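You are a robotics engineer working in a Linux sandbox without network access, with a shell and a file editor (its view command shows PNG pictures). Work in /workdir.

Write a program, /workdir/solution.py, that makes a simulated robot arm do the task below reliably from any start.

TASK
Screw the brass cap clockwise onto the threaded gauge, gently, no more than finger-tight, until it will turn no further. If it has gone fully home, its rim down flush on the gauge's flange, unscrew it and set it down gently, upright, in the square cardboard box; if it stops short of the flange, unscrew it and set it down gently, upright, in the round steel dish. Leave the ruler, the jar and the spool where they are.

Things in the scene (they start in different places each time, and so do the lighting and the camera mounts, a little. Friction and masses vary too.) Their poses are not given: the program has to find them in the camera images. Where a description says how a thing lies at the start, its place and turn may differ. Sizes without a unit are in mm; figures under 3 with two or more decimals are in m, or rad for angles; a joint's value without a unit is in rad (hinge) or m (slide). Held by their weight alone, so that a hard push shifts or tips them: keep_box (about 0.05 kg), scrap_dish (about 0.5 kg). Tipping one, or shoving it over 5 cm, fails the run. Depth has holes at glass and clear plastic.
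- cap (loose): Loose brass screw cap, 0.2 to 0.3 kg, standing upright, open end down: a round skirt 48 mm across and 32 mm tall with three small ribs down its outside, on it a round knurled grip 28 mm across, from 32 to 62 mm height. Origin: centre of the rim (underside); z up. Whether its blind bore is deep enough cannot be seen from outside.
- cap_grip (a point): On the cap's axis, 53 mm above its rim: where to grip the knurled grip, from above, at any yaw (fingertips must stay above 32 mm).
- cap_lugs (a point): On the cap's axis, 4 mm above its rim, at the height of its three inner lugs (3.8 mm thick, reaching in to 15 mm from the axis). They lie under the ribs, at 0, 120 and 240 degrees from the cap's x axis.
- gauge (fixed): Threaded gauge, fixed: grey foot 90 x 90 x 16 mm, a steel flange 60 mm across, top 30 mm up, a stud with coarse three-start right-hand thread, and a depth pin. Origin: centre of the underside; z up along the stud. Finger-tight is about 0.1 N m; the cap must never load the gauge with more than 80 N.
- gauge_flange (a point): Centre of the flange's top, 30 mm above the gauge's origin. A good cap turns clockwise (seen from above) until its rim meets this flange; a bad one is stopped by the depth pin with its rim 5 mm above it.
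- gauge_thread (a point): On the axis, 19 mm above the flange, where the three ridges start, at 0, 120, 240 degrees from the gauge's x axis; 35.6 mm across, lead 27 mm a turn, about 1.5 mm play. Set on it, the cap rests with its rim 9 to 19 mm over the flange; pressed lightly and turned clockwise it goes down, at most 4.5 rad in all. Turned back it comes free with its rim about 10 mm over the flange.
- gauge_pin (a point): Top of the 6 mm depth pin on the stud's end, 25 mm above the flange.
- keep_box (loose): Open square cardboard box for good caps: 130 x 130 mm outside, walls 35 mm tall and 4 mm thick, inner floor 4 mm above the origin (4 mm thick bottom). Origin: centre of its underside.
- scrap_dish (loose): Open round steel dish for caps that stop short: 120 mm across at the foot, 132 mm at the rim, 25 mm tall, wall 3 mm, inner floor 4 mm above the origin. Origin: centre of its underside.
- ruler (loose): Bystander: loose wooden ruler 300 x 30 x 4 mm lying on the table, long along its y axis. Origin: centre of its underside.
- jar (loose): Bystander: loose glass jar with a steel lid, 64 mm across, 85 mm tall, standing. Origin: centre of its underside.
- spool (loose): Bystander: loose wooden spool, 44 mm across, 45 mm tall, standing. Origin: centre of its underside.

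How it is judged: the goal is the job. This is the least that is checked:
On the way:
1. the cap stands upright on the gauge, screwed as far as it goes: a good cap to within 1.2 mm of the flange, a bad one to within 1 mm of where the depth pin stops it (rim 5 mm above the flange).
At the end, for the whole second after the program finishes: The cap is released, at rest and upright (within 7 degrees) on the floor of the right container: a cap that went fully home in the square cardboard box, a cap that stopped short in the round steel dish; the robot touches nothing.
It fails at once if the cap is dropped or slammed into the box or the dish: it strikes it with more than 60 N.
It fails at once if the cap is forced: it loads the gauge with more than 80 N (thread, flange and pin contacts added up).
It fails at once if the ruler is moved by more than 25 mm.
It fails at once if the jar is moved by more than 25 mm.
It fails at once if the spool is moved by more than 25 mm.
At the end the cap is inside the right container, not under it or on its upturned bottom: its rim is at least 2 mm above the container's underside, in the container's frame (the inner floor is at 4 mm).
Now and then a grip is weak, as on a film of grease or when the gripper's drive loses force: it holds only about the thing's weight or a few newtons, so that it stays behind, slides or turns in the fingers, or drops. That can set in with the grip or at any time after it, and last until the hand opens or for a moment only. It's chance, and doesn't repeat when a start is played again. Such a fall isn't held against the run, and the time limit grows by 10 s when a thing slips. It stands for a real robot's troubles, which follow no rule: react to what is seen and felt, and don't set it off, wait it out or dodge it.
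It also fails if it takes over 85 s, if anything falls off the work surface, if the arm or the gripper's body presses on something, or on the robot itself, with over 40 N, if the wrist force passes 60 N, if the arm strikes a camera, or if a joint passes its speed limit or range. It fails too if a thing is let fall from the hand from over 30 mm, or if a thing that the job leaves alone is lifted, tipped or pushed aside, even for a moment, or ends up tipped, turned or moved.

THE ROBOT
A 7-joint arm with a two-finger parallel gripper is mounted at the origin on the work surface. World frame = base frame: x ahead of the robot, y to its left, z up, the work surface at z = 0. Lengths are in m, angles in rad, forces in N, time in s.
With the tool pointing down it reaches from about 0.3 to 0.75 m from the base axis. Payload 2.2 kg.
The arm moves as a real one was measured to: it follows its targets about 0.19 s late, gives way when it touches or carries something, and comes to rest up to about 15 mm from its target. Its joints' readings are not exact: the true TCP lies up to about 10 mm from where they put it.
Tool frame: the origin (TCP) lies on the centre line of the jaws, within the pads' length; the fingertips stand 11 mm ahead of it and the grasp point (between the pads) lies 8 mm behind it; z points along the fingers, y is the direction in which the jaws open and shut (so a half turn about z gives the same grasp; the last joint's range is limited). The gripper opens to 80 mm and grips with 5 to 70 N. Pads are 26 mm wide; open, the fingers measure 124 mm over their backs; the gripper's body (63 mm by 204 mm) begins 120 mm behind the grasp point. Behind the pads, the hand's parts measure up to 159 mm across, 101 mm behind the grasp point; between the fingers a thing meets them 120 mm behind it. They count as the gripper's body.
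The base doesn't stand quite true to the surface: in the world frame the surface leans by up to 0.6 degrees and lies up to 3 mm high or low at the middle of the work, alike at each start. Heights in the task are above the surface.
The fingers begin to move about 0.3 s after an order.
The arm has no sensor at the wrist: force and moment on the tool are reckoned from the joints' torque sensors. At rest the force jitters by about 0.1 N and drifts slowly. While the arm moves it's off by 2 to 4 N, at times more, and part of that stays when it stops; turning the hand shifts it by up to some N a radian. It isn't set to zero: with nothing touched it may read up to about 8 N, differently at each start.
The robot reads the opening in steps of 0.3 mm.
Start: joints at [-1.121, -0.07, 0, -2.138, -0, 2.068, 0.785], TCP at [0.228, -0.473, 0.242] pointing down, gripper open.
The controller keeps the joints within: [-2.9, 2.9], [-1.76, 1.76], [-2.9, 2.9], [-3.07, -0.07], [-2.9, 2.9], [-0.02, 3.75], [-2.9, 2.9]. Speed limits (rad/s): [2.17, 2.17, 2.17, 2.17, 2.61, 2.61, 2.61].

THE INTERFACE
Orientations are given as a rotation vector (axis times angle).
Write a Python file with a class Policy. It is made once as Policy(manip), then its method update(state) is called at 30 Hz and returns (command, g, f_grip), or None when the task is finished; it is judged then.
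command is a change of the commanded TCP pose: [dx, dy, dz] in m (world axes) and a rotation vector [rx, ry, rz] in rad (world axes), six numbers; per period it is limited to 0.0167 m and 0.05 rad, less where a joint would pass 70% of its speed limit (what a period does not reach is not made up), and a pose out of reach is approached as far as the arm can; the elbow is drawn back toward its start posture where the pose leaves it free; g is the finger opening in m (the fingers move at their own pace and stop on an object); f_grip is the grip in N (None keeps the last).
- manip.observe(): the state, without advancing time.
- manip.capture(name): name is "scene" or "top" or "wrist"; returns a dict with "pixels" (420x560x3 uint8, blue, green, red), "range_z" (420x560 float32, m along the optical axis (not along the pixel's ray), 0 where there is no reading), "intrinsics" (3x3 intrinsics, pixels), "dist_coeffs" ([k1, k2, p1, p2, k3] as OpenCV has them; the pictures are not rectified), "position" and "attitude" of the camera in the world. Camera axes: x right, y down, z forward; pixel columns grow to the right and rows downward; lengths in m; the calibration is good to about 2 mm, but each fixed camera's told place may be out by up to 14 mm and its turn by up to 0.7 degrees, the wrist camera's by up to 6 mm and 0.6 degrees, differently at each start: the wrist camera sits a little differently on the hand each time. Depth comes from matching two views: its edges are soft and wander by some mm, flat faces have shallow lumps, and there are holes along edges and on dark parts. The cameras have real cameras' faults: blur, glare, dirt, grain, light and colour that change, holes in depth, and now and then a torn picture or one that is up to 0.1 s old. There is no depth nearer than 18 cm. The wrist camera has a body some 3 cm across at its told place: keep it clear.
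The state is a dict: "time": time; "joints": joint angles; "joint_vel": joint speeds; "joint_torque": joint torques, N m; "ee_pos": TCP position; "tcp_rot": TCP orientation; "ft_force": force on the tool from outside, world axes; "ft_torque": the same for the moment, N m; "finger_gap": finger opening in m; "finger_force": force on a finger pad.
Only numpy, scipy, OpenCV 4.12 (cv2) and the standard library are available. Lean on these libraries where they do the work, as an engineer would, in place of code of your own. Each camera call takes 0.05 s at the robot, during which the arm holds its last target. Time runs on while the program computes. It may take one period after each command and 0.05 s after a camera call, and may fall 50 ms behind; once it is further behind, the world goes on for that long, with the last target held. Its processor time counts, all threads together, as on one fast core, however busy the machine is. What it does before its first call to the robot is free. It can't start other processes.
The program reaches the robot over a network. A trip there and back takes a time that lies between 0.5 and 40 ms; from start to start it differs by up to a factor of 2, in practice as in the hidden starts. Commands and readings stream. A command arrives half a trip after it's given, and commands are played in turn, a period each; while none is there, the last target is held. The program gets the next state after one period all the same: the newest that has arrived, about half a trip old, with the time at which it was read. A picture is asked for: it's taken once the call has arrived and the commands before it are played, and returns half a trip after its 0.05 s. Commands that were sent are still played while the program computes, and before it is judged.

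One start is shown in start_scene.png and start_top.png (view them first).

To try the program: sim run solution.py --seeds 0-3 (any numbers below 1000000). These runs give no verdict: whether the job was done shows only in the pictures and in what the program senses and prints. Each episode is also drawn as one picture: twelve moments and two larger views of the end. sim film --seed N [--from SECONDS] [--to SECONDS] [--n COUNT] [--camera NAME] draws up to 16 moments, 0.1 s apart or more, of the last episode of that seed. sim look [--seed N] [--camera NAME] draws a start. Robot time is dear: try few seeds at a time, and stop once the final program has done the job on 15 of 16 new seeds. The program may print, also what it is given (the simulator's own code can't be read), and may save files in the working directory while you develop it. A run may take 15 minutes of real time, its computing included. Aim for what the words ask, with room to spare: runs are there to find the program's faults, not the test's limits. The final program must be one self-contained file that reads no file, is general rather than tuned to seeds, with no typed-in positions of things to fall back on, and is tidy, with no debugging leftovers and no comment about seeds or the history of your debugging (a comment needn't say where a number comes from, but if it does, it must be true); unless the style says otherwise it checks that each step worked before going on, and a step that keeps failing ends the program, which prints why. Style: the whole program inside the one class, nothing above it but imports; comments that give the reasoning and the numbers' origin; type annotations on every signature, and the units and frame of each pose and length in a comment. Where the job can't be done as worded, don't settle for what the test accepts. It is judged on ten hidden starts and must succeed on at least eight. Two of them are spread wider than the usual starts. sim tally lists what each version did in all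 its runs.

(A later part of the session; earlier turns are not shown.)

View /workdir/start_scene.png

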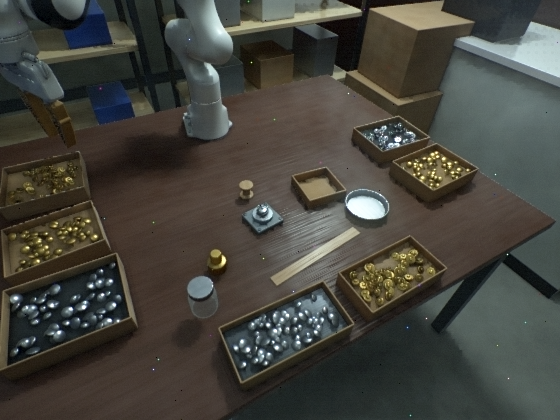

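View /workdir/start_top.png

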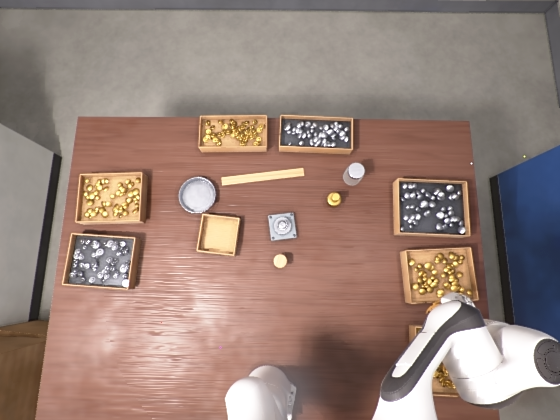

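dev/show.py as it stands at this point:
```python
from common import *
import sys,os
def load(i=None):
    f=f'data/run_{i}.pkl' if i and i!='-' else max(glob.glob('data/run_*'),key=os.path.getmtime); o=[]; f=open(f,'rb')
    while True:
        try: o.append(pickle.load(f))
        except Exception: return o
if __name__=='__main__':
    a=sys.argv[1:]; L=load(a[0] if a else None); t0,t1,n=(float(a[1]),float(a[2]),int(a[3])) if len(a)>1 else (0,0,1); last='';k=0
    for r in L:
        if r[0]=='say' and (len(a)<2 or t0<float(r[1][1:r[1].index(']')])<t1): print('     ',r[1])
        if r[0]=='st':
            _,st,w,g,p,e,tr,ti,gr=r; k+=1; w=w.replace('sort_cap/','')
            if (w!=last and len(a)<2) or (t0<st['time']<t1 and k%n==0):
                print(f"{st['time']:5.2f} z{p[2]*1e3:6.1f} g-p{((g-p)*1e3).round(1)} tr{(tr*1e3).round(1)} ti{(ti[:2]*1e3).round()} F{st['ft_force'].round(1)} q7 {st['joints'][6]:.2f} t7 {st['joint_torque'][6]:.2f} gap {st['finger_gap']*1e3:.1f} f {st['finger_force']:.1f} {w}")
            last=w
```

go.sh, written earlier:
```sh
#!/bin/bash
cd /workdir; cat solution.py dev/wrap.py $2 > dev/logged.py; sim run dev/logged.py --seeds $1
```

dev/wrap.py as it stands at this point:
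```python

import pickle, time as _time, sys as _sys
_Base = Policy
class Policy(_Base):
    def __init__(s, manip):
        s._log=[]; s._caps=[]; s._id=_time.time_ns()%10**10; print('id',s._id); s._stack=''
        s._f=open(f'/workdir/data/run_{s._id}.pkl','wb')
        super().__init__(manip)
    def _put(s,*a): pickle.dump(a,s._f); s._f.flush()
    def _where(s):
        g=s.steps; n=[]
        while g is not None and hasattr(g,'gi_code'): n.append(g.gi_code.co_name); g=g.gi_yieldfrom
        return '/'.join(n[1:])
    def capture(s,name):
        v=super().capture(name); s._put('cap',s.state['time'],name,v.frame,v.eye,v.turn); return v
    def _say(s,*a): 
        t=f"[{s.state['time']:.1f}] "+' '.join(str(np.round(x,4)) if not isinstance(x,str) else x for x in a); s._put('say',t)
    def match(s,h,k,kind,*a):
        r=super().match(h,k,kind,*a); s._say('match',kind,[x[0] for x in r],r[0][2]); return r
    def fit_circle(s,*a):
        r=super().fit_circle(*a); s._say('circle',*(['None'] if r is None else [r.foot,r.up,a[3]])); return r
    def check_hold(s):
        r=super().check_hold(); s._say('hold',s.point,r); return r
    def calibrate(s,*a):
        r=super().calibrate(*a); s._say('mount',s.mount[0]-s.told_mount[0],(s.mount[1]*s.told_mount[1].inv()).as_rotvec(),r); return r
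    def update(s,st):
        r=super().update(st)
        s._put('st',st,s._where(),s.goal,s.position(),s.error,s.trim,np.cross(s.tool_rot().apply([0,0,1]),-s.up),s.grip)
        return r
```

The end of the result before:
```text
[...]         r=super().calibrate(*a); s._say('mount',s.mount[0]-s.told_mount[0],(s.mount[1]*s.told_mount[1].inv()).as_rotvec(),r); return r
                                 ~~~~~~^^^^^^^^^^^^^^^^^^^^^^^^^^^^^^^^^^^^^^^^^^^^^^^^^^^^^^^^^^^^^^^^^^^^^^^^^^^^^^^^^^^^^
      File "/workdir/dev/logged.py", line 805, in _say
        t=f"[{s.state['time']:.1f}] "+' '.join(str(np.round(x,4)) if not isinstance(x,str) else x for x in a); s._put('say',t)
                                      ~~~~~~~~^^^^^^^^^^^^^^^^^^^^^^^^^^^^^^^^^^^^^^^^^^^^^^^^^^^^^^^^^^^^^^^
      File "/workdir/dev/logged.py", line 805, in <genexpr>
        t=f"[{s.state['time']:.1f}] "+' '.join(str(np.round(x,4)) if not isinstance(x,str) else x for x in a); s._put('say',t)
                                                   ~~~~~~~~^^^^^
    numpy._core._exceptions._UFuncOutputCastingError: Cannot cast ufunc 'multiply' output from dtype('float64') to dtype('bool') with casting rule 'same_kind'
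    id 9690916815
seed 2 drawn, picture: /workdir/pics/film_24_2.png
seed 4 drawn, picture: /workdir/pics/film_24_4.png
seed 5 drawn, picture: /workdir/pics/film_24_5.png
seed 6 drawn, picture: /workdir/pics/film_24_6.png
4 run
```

```bash
cd /workdir; sed -i 's/as_rotvec(),r); return r/as_rotvec(),str(r)); return r/' dev/wrap.py; dev/go.sh 2,4-6 | cut -c1-200
```

```text
seed 2: ran (45.77 s, 0.57 s of it while the program computed)
  peaks (forces smoothed over 0.04 s; joint_speed as a share of its limit): {'wrist_N': 4.99, 'joint_speed': 0.53}
  printed:
    id 7587428446
    Turned 3.3 rad: rim from 16.7 to 4.6 mm over the flange
    Turned 0.6 rad: rim from 4.6 to 4.4 mm over the flange
    Done: the cap stands in the dish
seed 4: ran (45.29 s, 0.63 s of it while the program computed)
  peaks (forces smoothed over 0.04 s; joint_speed as a share of its limit): {'wrist_N': 5.18, 'joint_speed': 0.54}
  printed:
    id 7591841269
    Turned 2.7 rad: rim from 14.3 to 1.7 mm over the flange
    Turned 0.9 rad: rim from 1.7 to 0.2 mm over the flange
    Done: the cap stands in the box
seed 5: ran (66.92 s, 0.52 s of it while the program computed)
  peaks (forces smoothed over 0.04 s; joint_speed as a share of its limit): {'wrist_N': 5.16, 'joint_speed': 0.54}
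  printed:
    id 7646835018
    Turned 3.3 rad: rim from 17.0 to 4.8 mm over the flange
    Turned 0.6 rad: rim from 4.8 to 4.5 mm over the flange
    At 31.9 s the fingers closed on nothing; looking for the cap again
    At 46.1 s the cap did not come off the thread; looking for the cap again
    At 62.8 s the cap did not come off the thread; looking for the cap again
    Stopped at 65.6 s: no upright cap in sight
seed 6: ran (44.32 s, 0.57 s of it while the program computed)
  peaks (forces smoothed over 0.04 s; joint_speed as a share of its limit): {'wrist_N': 4.39, 'joint_speed': 0.53}
  printed:
    id 7554162182
    Turned 3.5 rad: rim from 17.8 to 3.5 mm over the flange
    Turned 1.4 rad: rim from 3.5 to 0.2 mm over the flange
    Done: the cap stands in the box
seed 2 drawn, picture: /workdir/pics/film_28_2.png
seed 4 drawn, picture: /workdir/pics/film_28_4.png
seed 5 drawn, picture: /workdir/pics/film_28_5.png
seed 6 drawn, picture: /workdir/pics/film_28_6.png
4 run
```

```bash
cd /workdir; python3 dev/show.py 7646835018 | grep -v "circle"; python3 dev/show.py 7646835018 29 32.2 3;  python3 dev/show.py 7646835018 38 46.2 8; sim film --seed 5 --from 29 --to 66 --n 16 --camera wrist
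```

View /workdir/pics/part_2_5.png

```text
      [0.0] match cap [0.967  0.9522 0.7271] 0.0056
      [0.0] match gauge [0.982  0.8769 0.7133] -0.0003
      [0.0] match box [0.832  0.4237 0.4202] 0.0007
      [0.0] match dish [0.7852 0.4042 0.3867] -0.0006
 0.00 z 242.5 g-p[ 0.2  0.2 -0.1] tr[ 0.  0. -0.] ti[1. 0.] F[-0.2 -3.2 -0.9] q7 0.78 t7 -0.28 gap 80.6 f 0.0 find_gauge/glide
 3.18 z 144.7 g-p[19.4  5.1 -4.7] tr[ 0.1  0.1 -0. ] ti[-8. -5.] F[-2.3 -8.3 -0.3] q7 0.82 t7 1.96 gap 48.2 f 0.0 find_gauge/look
      [4.5] match gauge [0.9749 0.2305 0.201 ] 0.001
      [4.7] match gauge [0.9764 0.2299 0.2041] 0.0009
 4.75 z 138.3 g-p[6.3 0.6 1.7] tr[0.6 0.2 0.1] ti[ 3. -6.] F[-2.3 -8.2 -0.4] q7 0.82 t7 1.34 gap 48.2 f 0.0 find_gauge/glide
 7.95 z 120.2 g-p[0.3 0.2 0.2] tr[ 7.  -3.6 -0.3] ti[-7. -7.] F[ 4.  -7.2 -1. ] q7 -2.42 t7 -0.68 gap 48.2 f 0.0 find_gauge/look
      [8.6] match gauge [0.9824 0.2171 0.2057] 0.001
      [8.7] match gauge [0.981  0.2193 0.208 ] 0.0013
      [8.8] mount [-0.0039 -0.0018  0.    ] [ 0.      0.0014 -0.    ] True
 8.76 z 119.4 g-p[-0.3  1.3  1. ] tr[ 7.  -3.5 -0.3] ti[ 1. -7.] F[ 5.4 -6.4 -0.1] q7 -2.48 t7 -0.54 gap 48.2 f 0.0 find_cap/travel/glide
 9.99 z 122.2 g-p[-19.6  -5.2   5.6] tr[ 6.9 -3.3  0.1] ti[ 18. -22.] F[ 6.  -9.5 -2. ] q7 -2.51 t7 0.13 gap 48.2 f 0.0 find_cap/look
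      [10.9] match cap [0.9785 0.     0.    ] 0.0042
      [11.0] match cap [0.977 0.    0.   ] 0.004
11.06 z 123.9 g-p[-6.8  5.7  3.4] tr[ 6.5 -2.9  0.4] ti[ 15. -18.] F[ 7.  -9.2 -1.4] q7 -2.51 t7 0.41 gap 48.2 f 0.0 grasp/glide
11.56 z 109.7 g-p[ -4.2   0.6 -18.1] tr[ 5.6 -2.2  0.9] ti[11. -2.] F[ 6.5 -7.9 -0.5] q7 -2.51 t7 0.54 gap 48.2 f 0.0 grasp/settle
11.82 z  93.4 g-p[-1.3  1.2 -1.9] tr[ 5.2 -1.6  1. ] ti[10. -8.] F[ 3.2 -8.7 -0.5] q7 -2.51 t7 -0.15 gap 48.2 f 0.0 grasp/glide
12.86 z  60.0 g-p[-1.   0.5 -8.3] tr[ 4.4 -0.9  1.1] ti[11. -6.] F[ 4.  -8.7  0.6] q7 -2.51 t7 0.07 gap 48.2 f 0.0 grasp/settle
13.26 z  53.5 g-p[-0.7  0.4 -1.8] tr[ 3.1  0.1 -0.1] ti[ 9. -7.] F[ 4.8 -9.3 -0.4] q7 -2.51 t7 0.10 gap 48.2 f 0.0 grasp/close
13.86 z  52.2 g-p[ 0.2 -0.8 -0.6] tr[ 2.1  0.2 -1.8] ti[ 6. -6.] F[ 5.4 -9.8 -0.5] q7 -2.51 t7 0.13 gap 25.5 f 20.0 grasp/close/wait
      [14.1] hold [-0.0011  0.      0.0528] 0.0002
14.06 z  -0.5 g-p[ 0.6 -0.4 -0.1] tr[ 2.1  0.1 -1.9] ti[ 6. -6.] F[ 5.7 -9.5 -0.6] q7 -2.51 t7 0.10 gap 24.4 f 20.0 seat/travel/glide
14.82 z  37.6 g-p[-1.1  1.6 36.9] tr[ 2.2  0.  -1.9] ti[ 7. -3.] F[ 4.3 -8.7 -2.7] q7 -2.51 t7 -0.15 gap 24.4 f 20.0 seat/travel/settle
15.26 z  63.9 g-p[-1.2  1.7 10.7] tr[1.3 1.1 1.3] ti[10.  6.] F[ 3.2 -8.6 -3.9] q7 -2.51 t7 -0.33 gap 24.4 f 20.0 seat/travel/glide
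16.49 z  73.4 g-p[19.6 10.7  1.7] tr[1.2 1.3 2.6] ti[-10.  21.] F[ 6.8 -8.4 -3.7] q7 -2.51 t7 -0.29 gap 24.4 f 20.0 seat/glide
16.52 z  73.2 g-p[16.5  5.5  2. ] tr[1.2 1.3 2.6] ti[-12.  21.] F[ 6.5 -8.3 -2.8] q7 -2.51 t7 -0.37 gap 24.4 f 20.0 seat/settle
      [17.7] hold [-0.001   0.      0.0528] 0.0748
17.73 z  75.4 g-p[ 0.8 -1.  -0.7] tr[ 7.  -5.2  7.4] ti[-11.   7.] F[ 4.1 -6.6 -4.7] q7 -2.51 t7 -0.53 gap 24.4 f 20.0 seat/lower
21.73 z  46.4 g-p[-1.9  0.2 -6.1] tr[ 8.8 -2.7  6.2] ti[  1. -17.] F[ 6.6 -8.8  1.1] q7 -2.51 t7 -0.45 gap 24.4 f 20.0 grade/wait
      [22.1] hold [-0.0004  0.      0.0523] 0.047
      [22.1] hold [-0.0005  0.      0.0523] 0.047
      [22.1] hold [-0.0005  0.      0.0523] 0.0469
22.13 z  46.9 g-p[-2.1  0.2 -6. ] tr[ 8.6 -2.7  6.2] ti[  2. -15.] F[ 6.8 -8.5  0.4] q7 -2.51 t7 -0.39 gap 26.5 f 5.0 grade/turn_down
25.40 z  36.0 g-p[ 0.3 -0.  -6. ] tr[6.1 3.7 6.2] ti[ 5. -3.] F[-2.7 -7.6 -2. ] q7 0.51 t7 1.95 gap 26.5 f 5.0 grade/turn_down/wait
      [25.9] hold [-0.0012  0.      0.0533] 0.0347
      [25.9] hold [-0.0014  0.      0.0531] 0.0348
      [25.9] hold [-0.0015  0.      0.0531] 0.0348
25.87 z  88.2 g-p[-0.2 -0.7  0. ] tr[6.1 3.7 6.2] ti[ 5. -2.] F[-2.5 -7.  -0.7] q7 0.74 t7 1.83 gap 26.5 f 5.0 grade/regrip/open
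26.64 z  88.7 g-p[-1.7 -2.1 -0.9] tr[6.  3.5 6.2] ti[-0. -1.] F[-2.2 -6.4 -0.3] q7 0.75 t7 1.58 gap 45.7 f 0.0 grade/regrip/glide
26.74 z  88.8 g-p[-2.2 -2.7 -1.8] tr[5.7 3.  6. ] ti[-2. -0.] F[-2.1 -6.7  0. ] q7 0.75 t7 1.54 gap 47.8 f 0.0 grade/regrip/settle
28.01 z  85.8 g-p[-0.5 -0.3  1.1] tr[-1.1 -3.2  2.1] ti[-9. -3.] F[-1.9 -6.6 -0.5] q7 0.72 t7 0.98 gap 48.2 f 0.0 grade/regrip/close
28.61 z  85.7 g-p[-0.4 -0.3  1.2] tr[-2.  -3.1  5.1] ti[-7. -3.] F[-1.8 -6.5 -1.1] q7 0.72 t7 1.27 gap 26.5 f 5.0 grade/regrip/close/wait
      [28.8] hold [-0.0007  0.      0.0512] 0.0345
28.81 z  34.6 g-p[ 0.4 -0.5  0.9] tr[-2.  -3.1  5.1] ti[-7. -3.] F[-2.5 -6.3 -0.9] q7 0.72 t7 1.32 gap 26.5 f 5.0 grade/turn_down
29.41 z  34.6 g-p[ 0.6 -0.5 -3.1] tr[-1.9 -3.7  5.1] ti[-7. -3.] F[-1.8 -5.3 -0.6] q7 1.04 t7 1.29 gap 26.5 f 5.0 grade/turn_down/wait
      [29.9] hold [-0.0005  0.      0.0506] 0.0346
      [29.9] hold [-0.0004  0.      0.0507] 0.0345
      [29.9] hold [-0.0005  0.      0.0507] 0.0345
29.88 z  34.7 g-p[ 0.3 -0.5  0. ] tr[-1.9 -3.7  5.1] ti[-5. -2.] F[-2.8 -5.3  0.5] q7 1.25 t7 1.28 gap 26.5 f 5.0 unscrew/wait
30.38 z  34.7 g-p[ 0.3 -0.4  0.7] tr[-1.8 -3.8  5.1] ti[-5. -2.] F[-2.4 -5.   0.3] q7 1.26 t7 1.17 gap 24.8 f 20.0 unscrew
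31.82 z  55.5 g-p[-2.7 -0.3  8.3] tr[-4.7 -4.9  5.4] ti[-8. 13.] F[ -0.7 -10.7  -2.3] q7 -0.02 t7 1.85 gap 20.2 f 20.0 put_away/travel/glide
31.88 z 107.7 g-p[-1.5 -0.  -0. ] tr[-4.8 -4.9  5.4] ti[-8. 12.] F[-3.  -8.5  2.8] q7 -0.09 t7 1.88 gap 14.7 f 5.4 let_go/open
32.68 z 109.5 g-p[ 3.5  0.3 -1.4] tr[-2.1 -5.5 -1.3] ti[-6.  2.] F[ -0.3 -11.1   0.3] q7 -0.25 t7 1.89 gap 44.3 f 0.0 let_go/glide
33.35 z 145.7 g-p[-2.4  2.  26.5] tr[-1.6 -5.4 -1.4] ti[-3.  8.] F[ 0.2 -9.5 -3. ] q7 -0.26 t7 1.60 gap 48.2 f 0.0 find_cap/travel/glide
33.92 z 143.6 g-p[  5.5   2.2 -19.7] tr[-2.  -5.1 -1. ] ti[-6. -3.] F[  0.6 -10.    0.5] q7 -0.26 t7 1.82 gap 48.2 f 0.0 find_cap/look
      [34.5] match cap [0.9519 0.0025 0.    ] 0.0374
      [34.6] match cap [0.9507 0.0035 0.    ] 0.0375
34.72 z 121.7 g-p[5.1 1.7 2.3] tr[-1.6 -4.9 -0.9] ti[ -6. -13.] F[ 0.8 -9.1  0.9] q7 -0.26 t7 1.65 gap 48.2 f 0.0 grasp/glide
35.95 z 127.0 g-p[-0.3  2.1  0.5] tr[5.  2.1 4.4] ti[16. -4.] F[-2.1 -5.7 -1.5] q7 0.88 t7 1.22 gap 48.2 f 0.0 grasp/settle
36.12 z 127.1 g-p[-0.3  1.9  0.3] tr[4.6 3.  4.5] ti[16. -4.] F[-0.4 -4.8 -1.1] q7 0.97 t7 0.85 gap 48.2 f 0.0 grasp/glide
37.15 z  98.3 g-p[ -1.3   0.8 -10.8] tr[4.3 4.2 4.4] ti[15. -5.] F[-1.8 -5.5 -2.3] q7 1.00 t7 1.23 gap 48.2 f 0.0 grasp/settle
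37.92 z  89.3 g-p[ 0.4 -0.  -1.8] tr[ 1.7  4.  -1.4] ti[ 8. -6.] F[-1.4 -6.9 -0.5] q7 1.00 t7 1.01 gap 48.2 f 0.0 grasp/close
38.52 z  87.5 g-p[ 0.4 -0.3  0. ] tr[ 3.   4.2 -2.2] ti[ 6. -5.] F[-1.3 -6.9 -0.2] q7 1.00 t7 0.99 gap 24.8 f 20.2 grasp/close/wait
      [38.7] hold [-0.0006  0.      0.053 ] 0.0343
38.72 z  34.5 g-p[-2.7 -0.7 -0. ] tr[ 3.   4.2 -2.2] ti[ 5. -5.] F[-1.6 -6.7 -0.1] q7 1.00 t7 1.05 gap 24.4 f 20.0 unscrew/wait
39.08 z  34.4 g-p[-2.8 -0.5  0.8] tr[ 3.   4.1 -2.2] ti[ 4. -5.] F[-1.7 -5.8  1.2] q7 1.00 t7 1.00 gap 24.4 f 20.0 unscrew
46.12 z  99.7 g-p[1.5 1.  0. ] tr[ 5.4  2.5 -2.2] ti[10.  1.] F[ 3.8 -8.1 -4.5] q7 -2.51 t7 -1.02 gap 24.4 f 20.0 let_go/open
46.68 z  95.2 g-p[1.6 0.5 4.9] tr[ 7.   3.1 -1.9] ti[ 7. -4.] F[ 4.6 -9.3 -2. ] q7 -2.51 t7 -1.08 gap 45.0 f 0.0 let_go/glide
47.35 z 137.4 g-p[-10.1   0.4  26.8] tr[ 7.2  3.1 -1.3] ti[ 7. 13.] F[ 5.7 -6.1 -2.2] q7 -2.52 t7 -0.54 gap 48.2 f 0.0 find_cap/travel/glide
47.85 z 144.1 g-p[ -3.3  -0.5 -16.9] tr[ 5.   3.1 -0.9] ti[ 7. -1.] F[ 5.3 -5.1  0. ] q7 -2.52 t7 -0.40 gap 48.2 f 0.0 find_cap/look
      [48.4] match cap [0.9411 0.1039 0.    ] 0.0421
      [48.5] match cap [0.9368 0.0101 0.    ] 0.0424
48.62 z 125.2 g-p[-1.4 -0.   2. ] tr[ 4.8  3.1 -0.8] ti[ 7. -9.] F[ 5.3 -7.3 -0.2] q7 -2.52 t7 -0.72 gap 48.2 f 0.0 grasp/glide
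52.02 z 133.1 g-p[ 0.3 -0.3  0.1] tr[-3.6  4.8  4.5] ti[ 6. -0.] F[-2.3 -5.7 -1.2] q7 0.94 t7 1.34 gap 48.2 f 0.0 grasp/settle
52.19 z 133.1 g-p[ 0.3 -0.3 -0. ] tr[-3.3  4.5  4.5] ti[ 7. -0.] F[-2.6 -6.  -1. ] q7 0.97 t7 1.42 gap 48.2 f 0.0 grasp/glide
53.19 z 104.6 g-p[  6.2  -0.3 -11.3] tr[-3.   4.2  4.2] ti[ 5. -1.] F[-1.2 -5.8  0.2] q7 0.98 t7 1.09 gap 48.2 f 0.0 grasp/settle
54.56 z  93.1 g-p[ 0.  -0.2  0.1] tr[ 9.1  3.2 -0.6] ti[1. 3.] F[-3.1 -5.6  3.1] q7 0.98 t7 1.43 gap 48.2 f 0.0 grasp/close
55.16 z  93.2 g-p[-0.9 -0.8  0. ] tr[ 7.4  2.8 -0.3] ti[-2.  3.] F[-2.7 -5.1  3.3] q7 0.98 t7 1.49 gap 24.8 f 20.1 grasp/close/wait
      [55.4] hold [-0.0005  0.      0.051 ] 0.0421
55.36 z  42.1 g-p[5.3 1.2 0.1] tr[ 7.4  2.8 -0.3] ti[-2.  3.] F[-2.1 -6.   2.4] q7 0.99 t7 1.35 gap 24.8 f 19.9 unscrew/wait
55.73 z  42.4 g-p[3.4 1.1 0.4] tr[ 7.5  2.8 -0.3] ti[-3.  5.] F[-4.2 -6.5  3.2] q7 0.99 t7 1.35 gap 24.8 f 19.9 unscrew
62.76 z 101.6 g-p[0.2 0.1 0. ] tr[-6.3 -5.3 -0.3] ti[10.  1.] F[ 7.  -3.2 -3.9] q7 -2.50 t7 -0.56 gap 24.8 f 19.8 let_go/open
63.33 z  97.7 g-p[4.  6.7 4.3] tr[-5.5 -4.2 -0.1] ti[11. -5.] F[ 4.1 -6.5 -0.6] q7 -2.51 t7 -0.59 gap 45.0 f 0.3 let_go/glide
63.99 z 141.4 g-p[ 1.8  6.4 24.7] tr[-4.9 -3.1  0.6] ti[15. 11.] F[ 6.3 -5.5 -0.8] q7 -2.51 t7 -0.36 gap 48.2 f 0.0 find_cap/travel/glide
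64.49 z 146.9 g-p[  7.3   4.8 -19.7] tr[-4.4 -1.7  0.4] ti[14. -1.] F[ 4.9 -6.4  1.3] q7 -2.51 t7 -0.61 gap 48.2 f 0.0 find_cap/look
      [65.1] match cap [0.822  0.0277 0.0272] 0.0447
      [65.2] match cap [0.84   0.0375 0.0308] 0.0435
      [65.3] match cap [0.8353 0.0448 0.0071] 0.0439
      [65.4] match cap [0.8331 0.0548 0.0276] 0.0437
      [65.5] match cap [0.8348 0.0463 0.0317] 0.0439
65.60 z 126.3 g-p[8.1 4.9 0.9] tr[-4.4 -1.7  0.4] ti[ 13. -10.] F[ 6.1 -5.4  1.4] q7 -2.51 t7 -0.36 gap 48.2 f 0.0 
29.07 z  34.8 g-p[ 0.3 -0.5 -0.9] tr[-2.  -3.3  5.1] ti[-7. -2.] F[-1.8 -6.4 -0.7] q7 0.75 t7 1.74 gap 26.5 f 5.0 grade/turn_down
29.18 z  34.8 g-p[ 0.4 -0.6 -1.7] tr[-2.  -3.4  5.1] ti[-7. -2.] F[-1.7 -6.9 -0.4] q7 0.82 t7 1.55 gap 26.5 f 5.0 grade/turn_down
29.27 z  34.8 g-p[ 0.4 -0.6 -2.5] tr[-1.9 -3.6  5.1] ti[-7. -2.] F[-0.9 -4.8  0.5] q7 0.91 t7 1.13 gap 26.5 f 5.0 grade/turn_down
29.38 z  34.6 g-p[ 0.6 -0.5 -3.1] tr[-1.9 -3.7  5.1] ti[-7. -3.] F[-2.2 -4.9 -0.8] q7 1.01 t7 1.34 gap 26.5 f 5.0 grade/turn_down
29.48 z  34.5 g-p[ 0.6 -0.4 -3. ] tr[-1.9 -3.7  5.1] ti[-6. -2.] F[-1.1 -4.5 -0.2] q7 1.11 t7 1.01 gap 26.5 f 5.0 grade/turn_down/wait
29.57 z  34.4 g-p[ 0.5 -0.5 -2.9] tr[-1.9 -3.7  5.1] ti[-5. -2.] F[-1.5 -4.7 -0.2] q7 1.19 t7 0.86 gap 26.5 f 5.0 grade/turn_down/wait
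29.68 z  34.2 g-p[ 0.7 -0.6 -2.7] tr[-1.9 -3.7  5.1] ti[-5. -2.] F[-2.  -4.5 -0. ] q7 1.23 t7 1.01 gap 26.5 f 5.0 grade/turn_down/wait
29.77 z  34.2 g-p[ 0.6 -0.6 -2.7] tr[-1.9 -3.7  5.1] ti[-5. -2.] F[-2.8 -5.2  0.2] q7 1.25 t7 1.24 gap 26.5 f 5.0 grade/turn_down/wait
      [29.9] hold [-0.0005  0.      0.0506] 0.0346
      [29.9] hold [-0.0004  0.      0.0507] 0.0345
      [29.9] hold [-0.0005  0.      0.0507] 0.0345
29.88 z  34.7 g-p[ 0.3 -0.5  0. ] tr[-1.9 -3.7  5.1] ti[-5. -2.] F[-2.8 -5.3  0.5] q7 1.25 t7 1.28 gap 26.5 f 5.0 unscrew/wait
30.18 z  34.7 g-p[ 0.4 -0.5  0. ] tr[-1.9 -3.7  5.1] ti[-5. -2.] F[-2.5 -5.3  0.7] q7 1.26 t7 1.21 gap 24.8 f 20.0 unscrew/wait
30.28 z  34.7 g-p[ 0.3 -0.5 -0. ] tr[-1.9 -3.7  5.1] ti[-5. -2.] F[-2.3 -5.1  0.4] q7 1.26 t7 1.20 gap 24.8 f 20.0 unscrew/wait
30.38 z  34.7 g-p[ 0.3 -0.4  0.7] tr[-1.8 -3.8  5.1] ti[-5. -2.] F[-2.4 -5.   0.3] q7 1.26 t7 1.17 gap 24.8 f 20.0 unscrew
30.48 z  34.7 g-p[ 0.3 -0.4  2.7] tr[-1.7 -3.9  5.1] ti[-5. -2.] F[-2.1 -5.1  0.5] q7 1.26 t7 0.93 gap 24.8 f 20.0 unscrew
30.58 z  34.8 g-p[ 0.2 -0.5  4.6] tr[-1.6 -4.   5.1] ti[-4. -1.] F[-2.2 -5.7 -0. ] q7 1.24 t7 0.11 gap 24.8 f 20.0 unscrew
30.68 z  35.0 g-p[ 0.1 -0.5  6.4] tr[-1.6 -4.1  5.1] ti[-2. -1.] F[-2.4 -5.5 -2.1] q7 1.18 t7 0.31 gap 24.8 f 20.0 unscrew
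30.78 z  35.3 g-p[-0.  -0.3  8.1] tr[-1.6 -4.2  5.1] ti[-3. -1.] F[-2.2 -5.6 -3.7] q7 1.09 t7 0.43 gap 24.8 f 20.0 unscrew
30.88 z  36.0 g-p[-0.4 -0.1  9.4] tr[-1.6 -4.2  5.1] ti[-3.  1.] F[-1.  -6.6 -4.4] q7 0.98 t7 0.40 gap 24.8 f 20.0 unscrew
30.98 z  37.3 g-p[-1.2  0.  10. ] tr[-1.7 -4.2  5.1] ti[-4.  3.] F[-1.4 -6.4 -5.8] q7 0.88 t7 0.60 gap 24.4 f 20.0 unscrew
31.08 z  39.2 g-p[-2.2 -0.  10.1] tr[-1.9 -4.2  5.1] ti[-5.  6.] F[-1.9 -5.9 -3.6] q7 0.77 t7 0.70 gap 24.4 f 20.0 unscrew
31.18 z  41.3 g-p[-3.3 -0.3 10. ] tr[-2.1 -4.3  5.1] ti[-5. 10.] F[-2.5 -7.1 -3.4] q7 0.67 t7 1.06 gap 24.1 f 20.0 unscrew
31.28 z  43.5 g-p[-4.  -0.7  9.9] tr[-2.5 -4.3  5.1] ti[-6. 13.] F[-3.  -8.4 -2.3] q7 0.56 t7 1.42 gap 24.1 f 20.0 unscrew
31.38 z  45.7 g-p[-4.2 -0.9  9.7] tr[-3.  -4.4  5.1] ti[-7. 14.] F[-1.6 -7.9 -3.8] q7 0.45 t7 1.18 gap 23.7 f 20.0 unscrew
31.48 z  48.0 g-p[-4.1 -0.9  9.4] tr[-3.5 -4.6  5.1] ti[-7. 14.] F[-0.8 -8.6 -4.5] q7 0.34 t7 1.32 gap 23.4 f 20.0 unscrew
31.58 z  50.3 g-p[-3.8 -0.7  9.1] tr[-3.9 -4.8  5.1] ti[-7. 14.] F[ -2.  -11.5  -2.9] q7 0.24 t7 2.05 gap 22.7 f 20.0 unscrew
31.68 z  52.6 g-p[-3.3 -0.5  8.8] tr[-4.2 -4.8  5.1] ti[-7. 14.] F[-1.6 -8.9 -3.7] q7 0.13 t7 1.51 gap 22.0 f 20.0 unscrew
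31.78 z  54.8 g-p[-2.9 -0.3  8.6] tr[-4.5 -4.9  5.1] ti[-8. 13.] F[ -2.1 -10.2  -3.3] q7 0.02 t7 1.79 gap 20.6 f 20.0 unscrew
31.88 z 107.7 g-p[-1.5 -0.  -0. ] tr[-4.8 -4.9  5.4] ti[-8. 12.] F[-3.  -8.5  2.8] q7 -0.09 t7 1.88 gap 14.7 f 5.4 let_go/open
31.98 z 112.2 g-p[ 0.4 -2.1 -4.5] tr[-4.7 -5.2  4.8] ti[-9.  8.] F[ -0.1 -10.4  -1.3] q7 -0.18 t7 2.08 gap 2.1 f 0.0 let_go/open
32.08 z 114.0 g-p[-0.2 -1.7 -6.4] tr[-4.8 -5.7  3.6] ti[-8. 11.] F[ -0.3 -11.4  -1. ] q7 -0.22 t7 2.07 gap 0.3 f 0.0 let_go/open
32.18 z 113.1 g-p[ 0.8 -0.6 -5.5] tr[-4.7 -5.9  2.3] ti[-7.  9.] F[ -0.9 -11.4  -0. ] q7 -0.24 t7 2.01 gap 0.3 f 0.0 let_go/open
38.12 z  88.4 g-p[ 0.6  0.2 -0.9] tr[ 2.1  4.1 -1.9] ti[ 7. -6.] F[-1.2 -5.9 -0.5] q7 1.00 t7 0.87 gap 48.2 f 0.0 grasp/close
38.38 z  87.7 g-p[ 0.5 -0.  -0.2] tr[ 2.8  4.2 -2.2] ti[ 6. -5.] F[-1.6 -6.2 -0.2] q7 1.00 t7 1.03 gap 37.0 f 0.0 grasp/close
38.65 z  87.5 g-p[ 0.4 -0.1  0. ] tr[ 3.   4.2 -2.2] ti[ 5. -5.] F[-1.5 -6.7 -0.4] q7 1.00 t7 1.03 gap 24.4 f 20.0 grasp/close/wait
      [38.7] hold [-0.0006  0.      0.053 ] 0.0343
38.98 z  34.4 g-p[-2.7 -0.5  0.1] tr[ 3.   4.2 -2.2] ti[ 5. -5.] F[-1.9 -5.7  1. ] q7 1.00 t7 0.98 gap 24.4 f 20.0 unscrew/wait
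39.25 z  34.4 g-p[-2.8 -0.7  4.1] tr[ 2.6  4.  -2.2] ti[ 4. -5.] F[-2.1 -7.4  1.6] q7 0.99 t7 0.25 gap 24.4 f 20.0 unscrew
39.52 z  35.2 g-p[-3.5 -1.9  8.6] tr[ 1.8  3.7 -2.2] ti[-3. -3.] F[-2.  -7.8 -0.1] q7 0.78 t7 0.82 gap 24.4 f 20.0 unscrew
39.78 z  36.7 g-p[-4.2 -3.5 12. ] tr[ 0.8  2.9 -2.2] ti[-11.  -1.] F[-3.4 -7.5 -0.1] q7 0.49 t7 1.12 gap 24.4 f 20.0 unscrew
40.05 z  38.2 g-p[-3.8 -4.3 12. ] tr[-0.6  1.8 -2.2] ti[-17.   1.] F[-3.1 -9.9 -1.2] q7 0.20 t7 1.62 gap 24.4 f 20.0 unscrew
40.32 z  39.4 g-p[-3.  -4.7 12. ] tr[-1.5  0.4 -2.2] ti[-19.   2.] F[-1.6 -9.8 -1.6] q7 -0.09 t7 1.60 gap 24.4 f 20.0 unscrew
40.58 z  40.6 g-p[-2.3 -4.7 12. ] tr[-2.1 -1.2 -2.2] ti[-15.   3.] F[  0.4 -11.2  -2.9] q7 -0.37 t7 1.89 gap 24.4 f 20.0 unscrew
40.85 z  41.8 g-p[-1.8 -4.5 12. ] tr[-2.8 -2.8 -2.2] ti[-12.   4.] F[ -0.5 -11.5  -0.7] q7 -0.65 t7 1.77 gap 24.4 f 20.0 unscrew
41.12 z  43.2 g-p[-1.  -4.2 12. ] tr[-3.1 -4.2 -2.2] ti[-10.   5.] F[  1.9 -10.8   0.5] q7 -0.94 t7 1.72 gap 24.4 f 20.0 unscrew
41.38 z  44.5 g-p[-0.3 -3.7 12. ] tr[-3.4 -5.3 -2.2] ti[-9.  5.] F[  2.4 -10.4  -1.3] q7 -1.23 t7 1.37 gap 24.4 f 20.0 unscrew
41.65 z  45.9 g-p[ 0.1 -2.8 12. ] tr[-3.4 -6.2 -2.2] ti[-8.  4.] F[ 3.5 -9.1 -3.7] q7 -1.52 t7 0.95 gap 24.4 f 20.0 unscrew
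41.92 z  47.2 g-p[ 0.3 -1.9 12. ] tr[-3.2 -6.8 -2.2] ti[-7.  4.] F[ 3.5 -8.8 -2.1] q7 -1.81 t7 0.39 gap 24.4 f 20.0 unscrew
42.18 z  48.2 g-p[ 0.4 -1.7 12. ] tr[-3.  -7.4 -2.2] ti[-8.  4.] F[ 3.6 -8.6 -3.2] q7 -2.11 t7 -0.28 gap 24.4 f 20.0 unscrew
42.45 z  48.1 g-p[ 0.5  0.7 12. ] tr[-2.7 -7.5 -2.2] ti[-5.  4.] F[ 4.7 -8.1 -5.5] q7 -2.40 t7 -0.42 gap 24.4 f 20.0 unscrew
42.72 z  48.1 g-p[ 0.5  1.3 12. ] tr[-2.4 -7.  -2.2] ti[-5.  4.] F[ 3.8 -7.7 -4. ] q7 -2.48 t7 -0.90 gap 24.4 f 20.0 unscrew
42.98 z  48.1 g-p[ 0.5  1.3 12. ] tr[-2.  -6.2 -2.2] ti[-5.  4.] F[ 4.  -7.2 -4.6] q7 -2.49 t7 -0.88 gap 24.4 f 20.0 unscrew
43.25 z  47.8 g-p[ 0.7  1.2 12. ] tr[-1.6 -5.5 -2.2] ti[-3.  3.] F[ 3.9 -7.5 -4.5] q7 -2.49 t7 -0.88 gap 24.4 f 20.0 unscrew
43.52 z  47.6 g-p[ 0.7  1.1 12. ] tr[-1.1 -4.8 -2.2] ti[0. 3.] F[ 4.  -7.2 -4.6] q7 -2.49 t7 -0.86 gap 24.4 f 20.0 unscrew
43.78 z  47.4 g-p[ 0.9  1.2 12. ] tr[-0.6 -4.1 -2.2] ti[3. 3.] F[ 3.7 -7.4 -4.6] q7 -2.49 t7 -0.91 gap 24.4 f 20.0 unscrew
44.05 z  47.3 g-p[ 0.9  1.1 12. ] tr[ 0.  -3.4 -2.2] ti[5. 3.] F[ 3.6 -7.7 -4.4] q7 -2.49 t7 -0.91 gap 24.4 f 20.0 unscrew
44.32 z  47.2 g-p[ 1.  1. 12.] tr[ 0.7 -2.7 -2.2] ti[7. 2.] F[ 4.3 -8.3 -4.4] q7 -2.49 t7 -0.92 gap 24.4 f 20.0 unscrew
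44.58 z  47.1 g-p[ 1.1  1.  12. ] tr[ 1.3 -2.  -2.2] ti[9. 2.] F[ 4.1 -8.4 -4.2] q7 -2.49 t7 -0.97 gap 24.4 f 20.0 unscrew
44.85 z  46.9 g-p[ 1.1  1.2 12. ] tr[ 2.  -1.3 -2.2] ti[11.  2.] F[ 4.6 -8.4 -4.4] q7 -2.49 t7 -0.95 gap 24.4 f 20.0 unscrew
45.12 z  46.9 g-p[ 1.1  1.5 12. ] tr[ 2.7 -0.6 -2.2] ti[13.  2.] F[ 4.3 -8.  -4.4] q7 -2.49 t7 -0.97 gap 24.4 f 20.0 unscrew
45.38 z  46.9 g-p[ 1.1  1.7 12. ] tr[ 3.4  0.2 -2.2] ti[14.  2.] F[ 4.1 -7.8 -4.4] q7 -2.49 t7 -0.96 gap 24.4 f 20.0 unscrew
45.65 z  46.8 g-p[ 1.2  1.8 12. ] tr[ 4.2  1.1 -2.2] ti[15.  2.] F[ 4.  -7.6 -4.6] q7 -2.50 t7 -0.98 gap 24.4 f 20.0 unscrew
45.92 z  46.8 g-p[ 1.2  1.8 12. ] tr[ 4.9  1.9 -2.2] ti[13.  2.] F[ 4.3 -7.9 -4.3] q7 -2.50 t7 -0.96 gap 24.4 f 20.0 unscrew
46.18 z  99.7 g-p[1.6 1.  0. ] tr[ 5.5  2.6 -2.2] ti[10.  1.] F[ 4.1 -8.  -4.2] q7 -2.51 t7 -0.99 gap 24.4 f 20.0 let_go/open
picture: /workdir/pics/part_2_5.png
```

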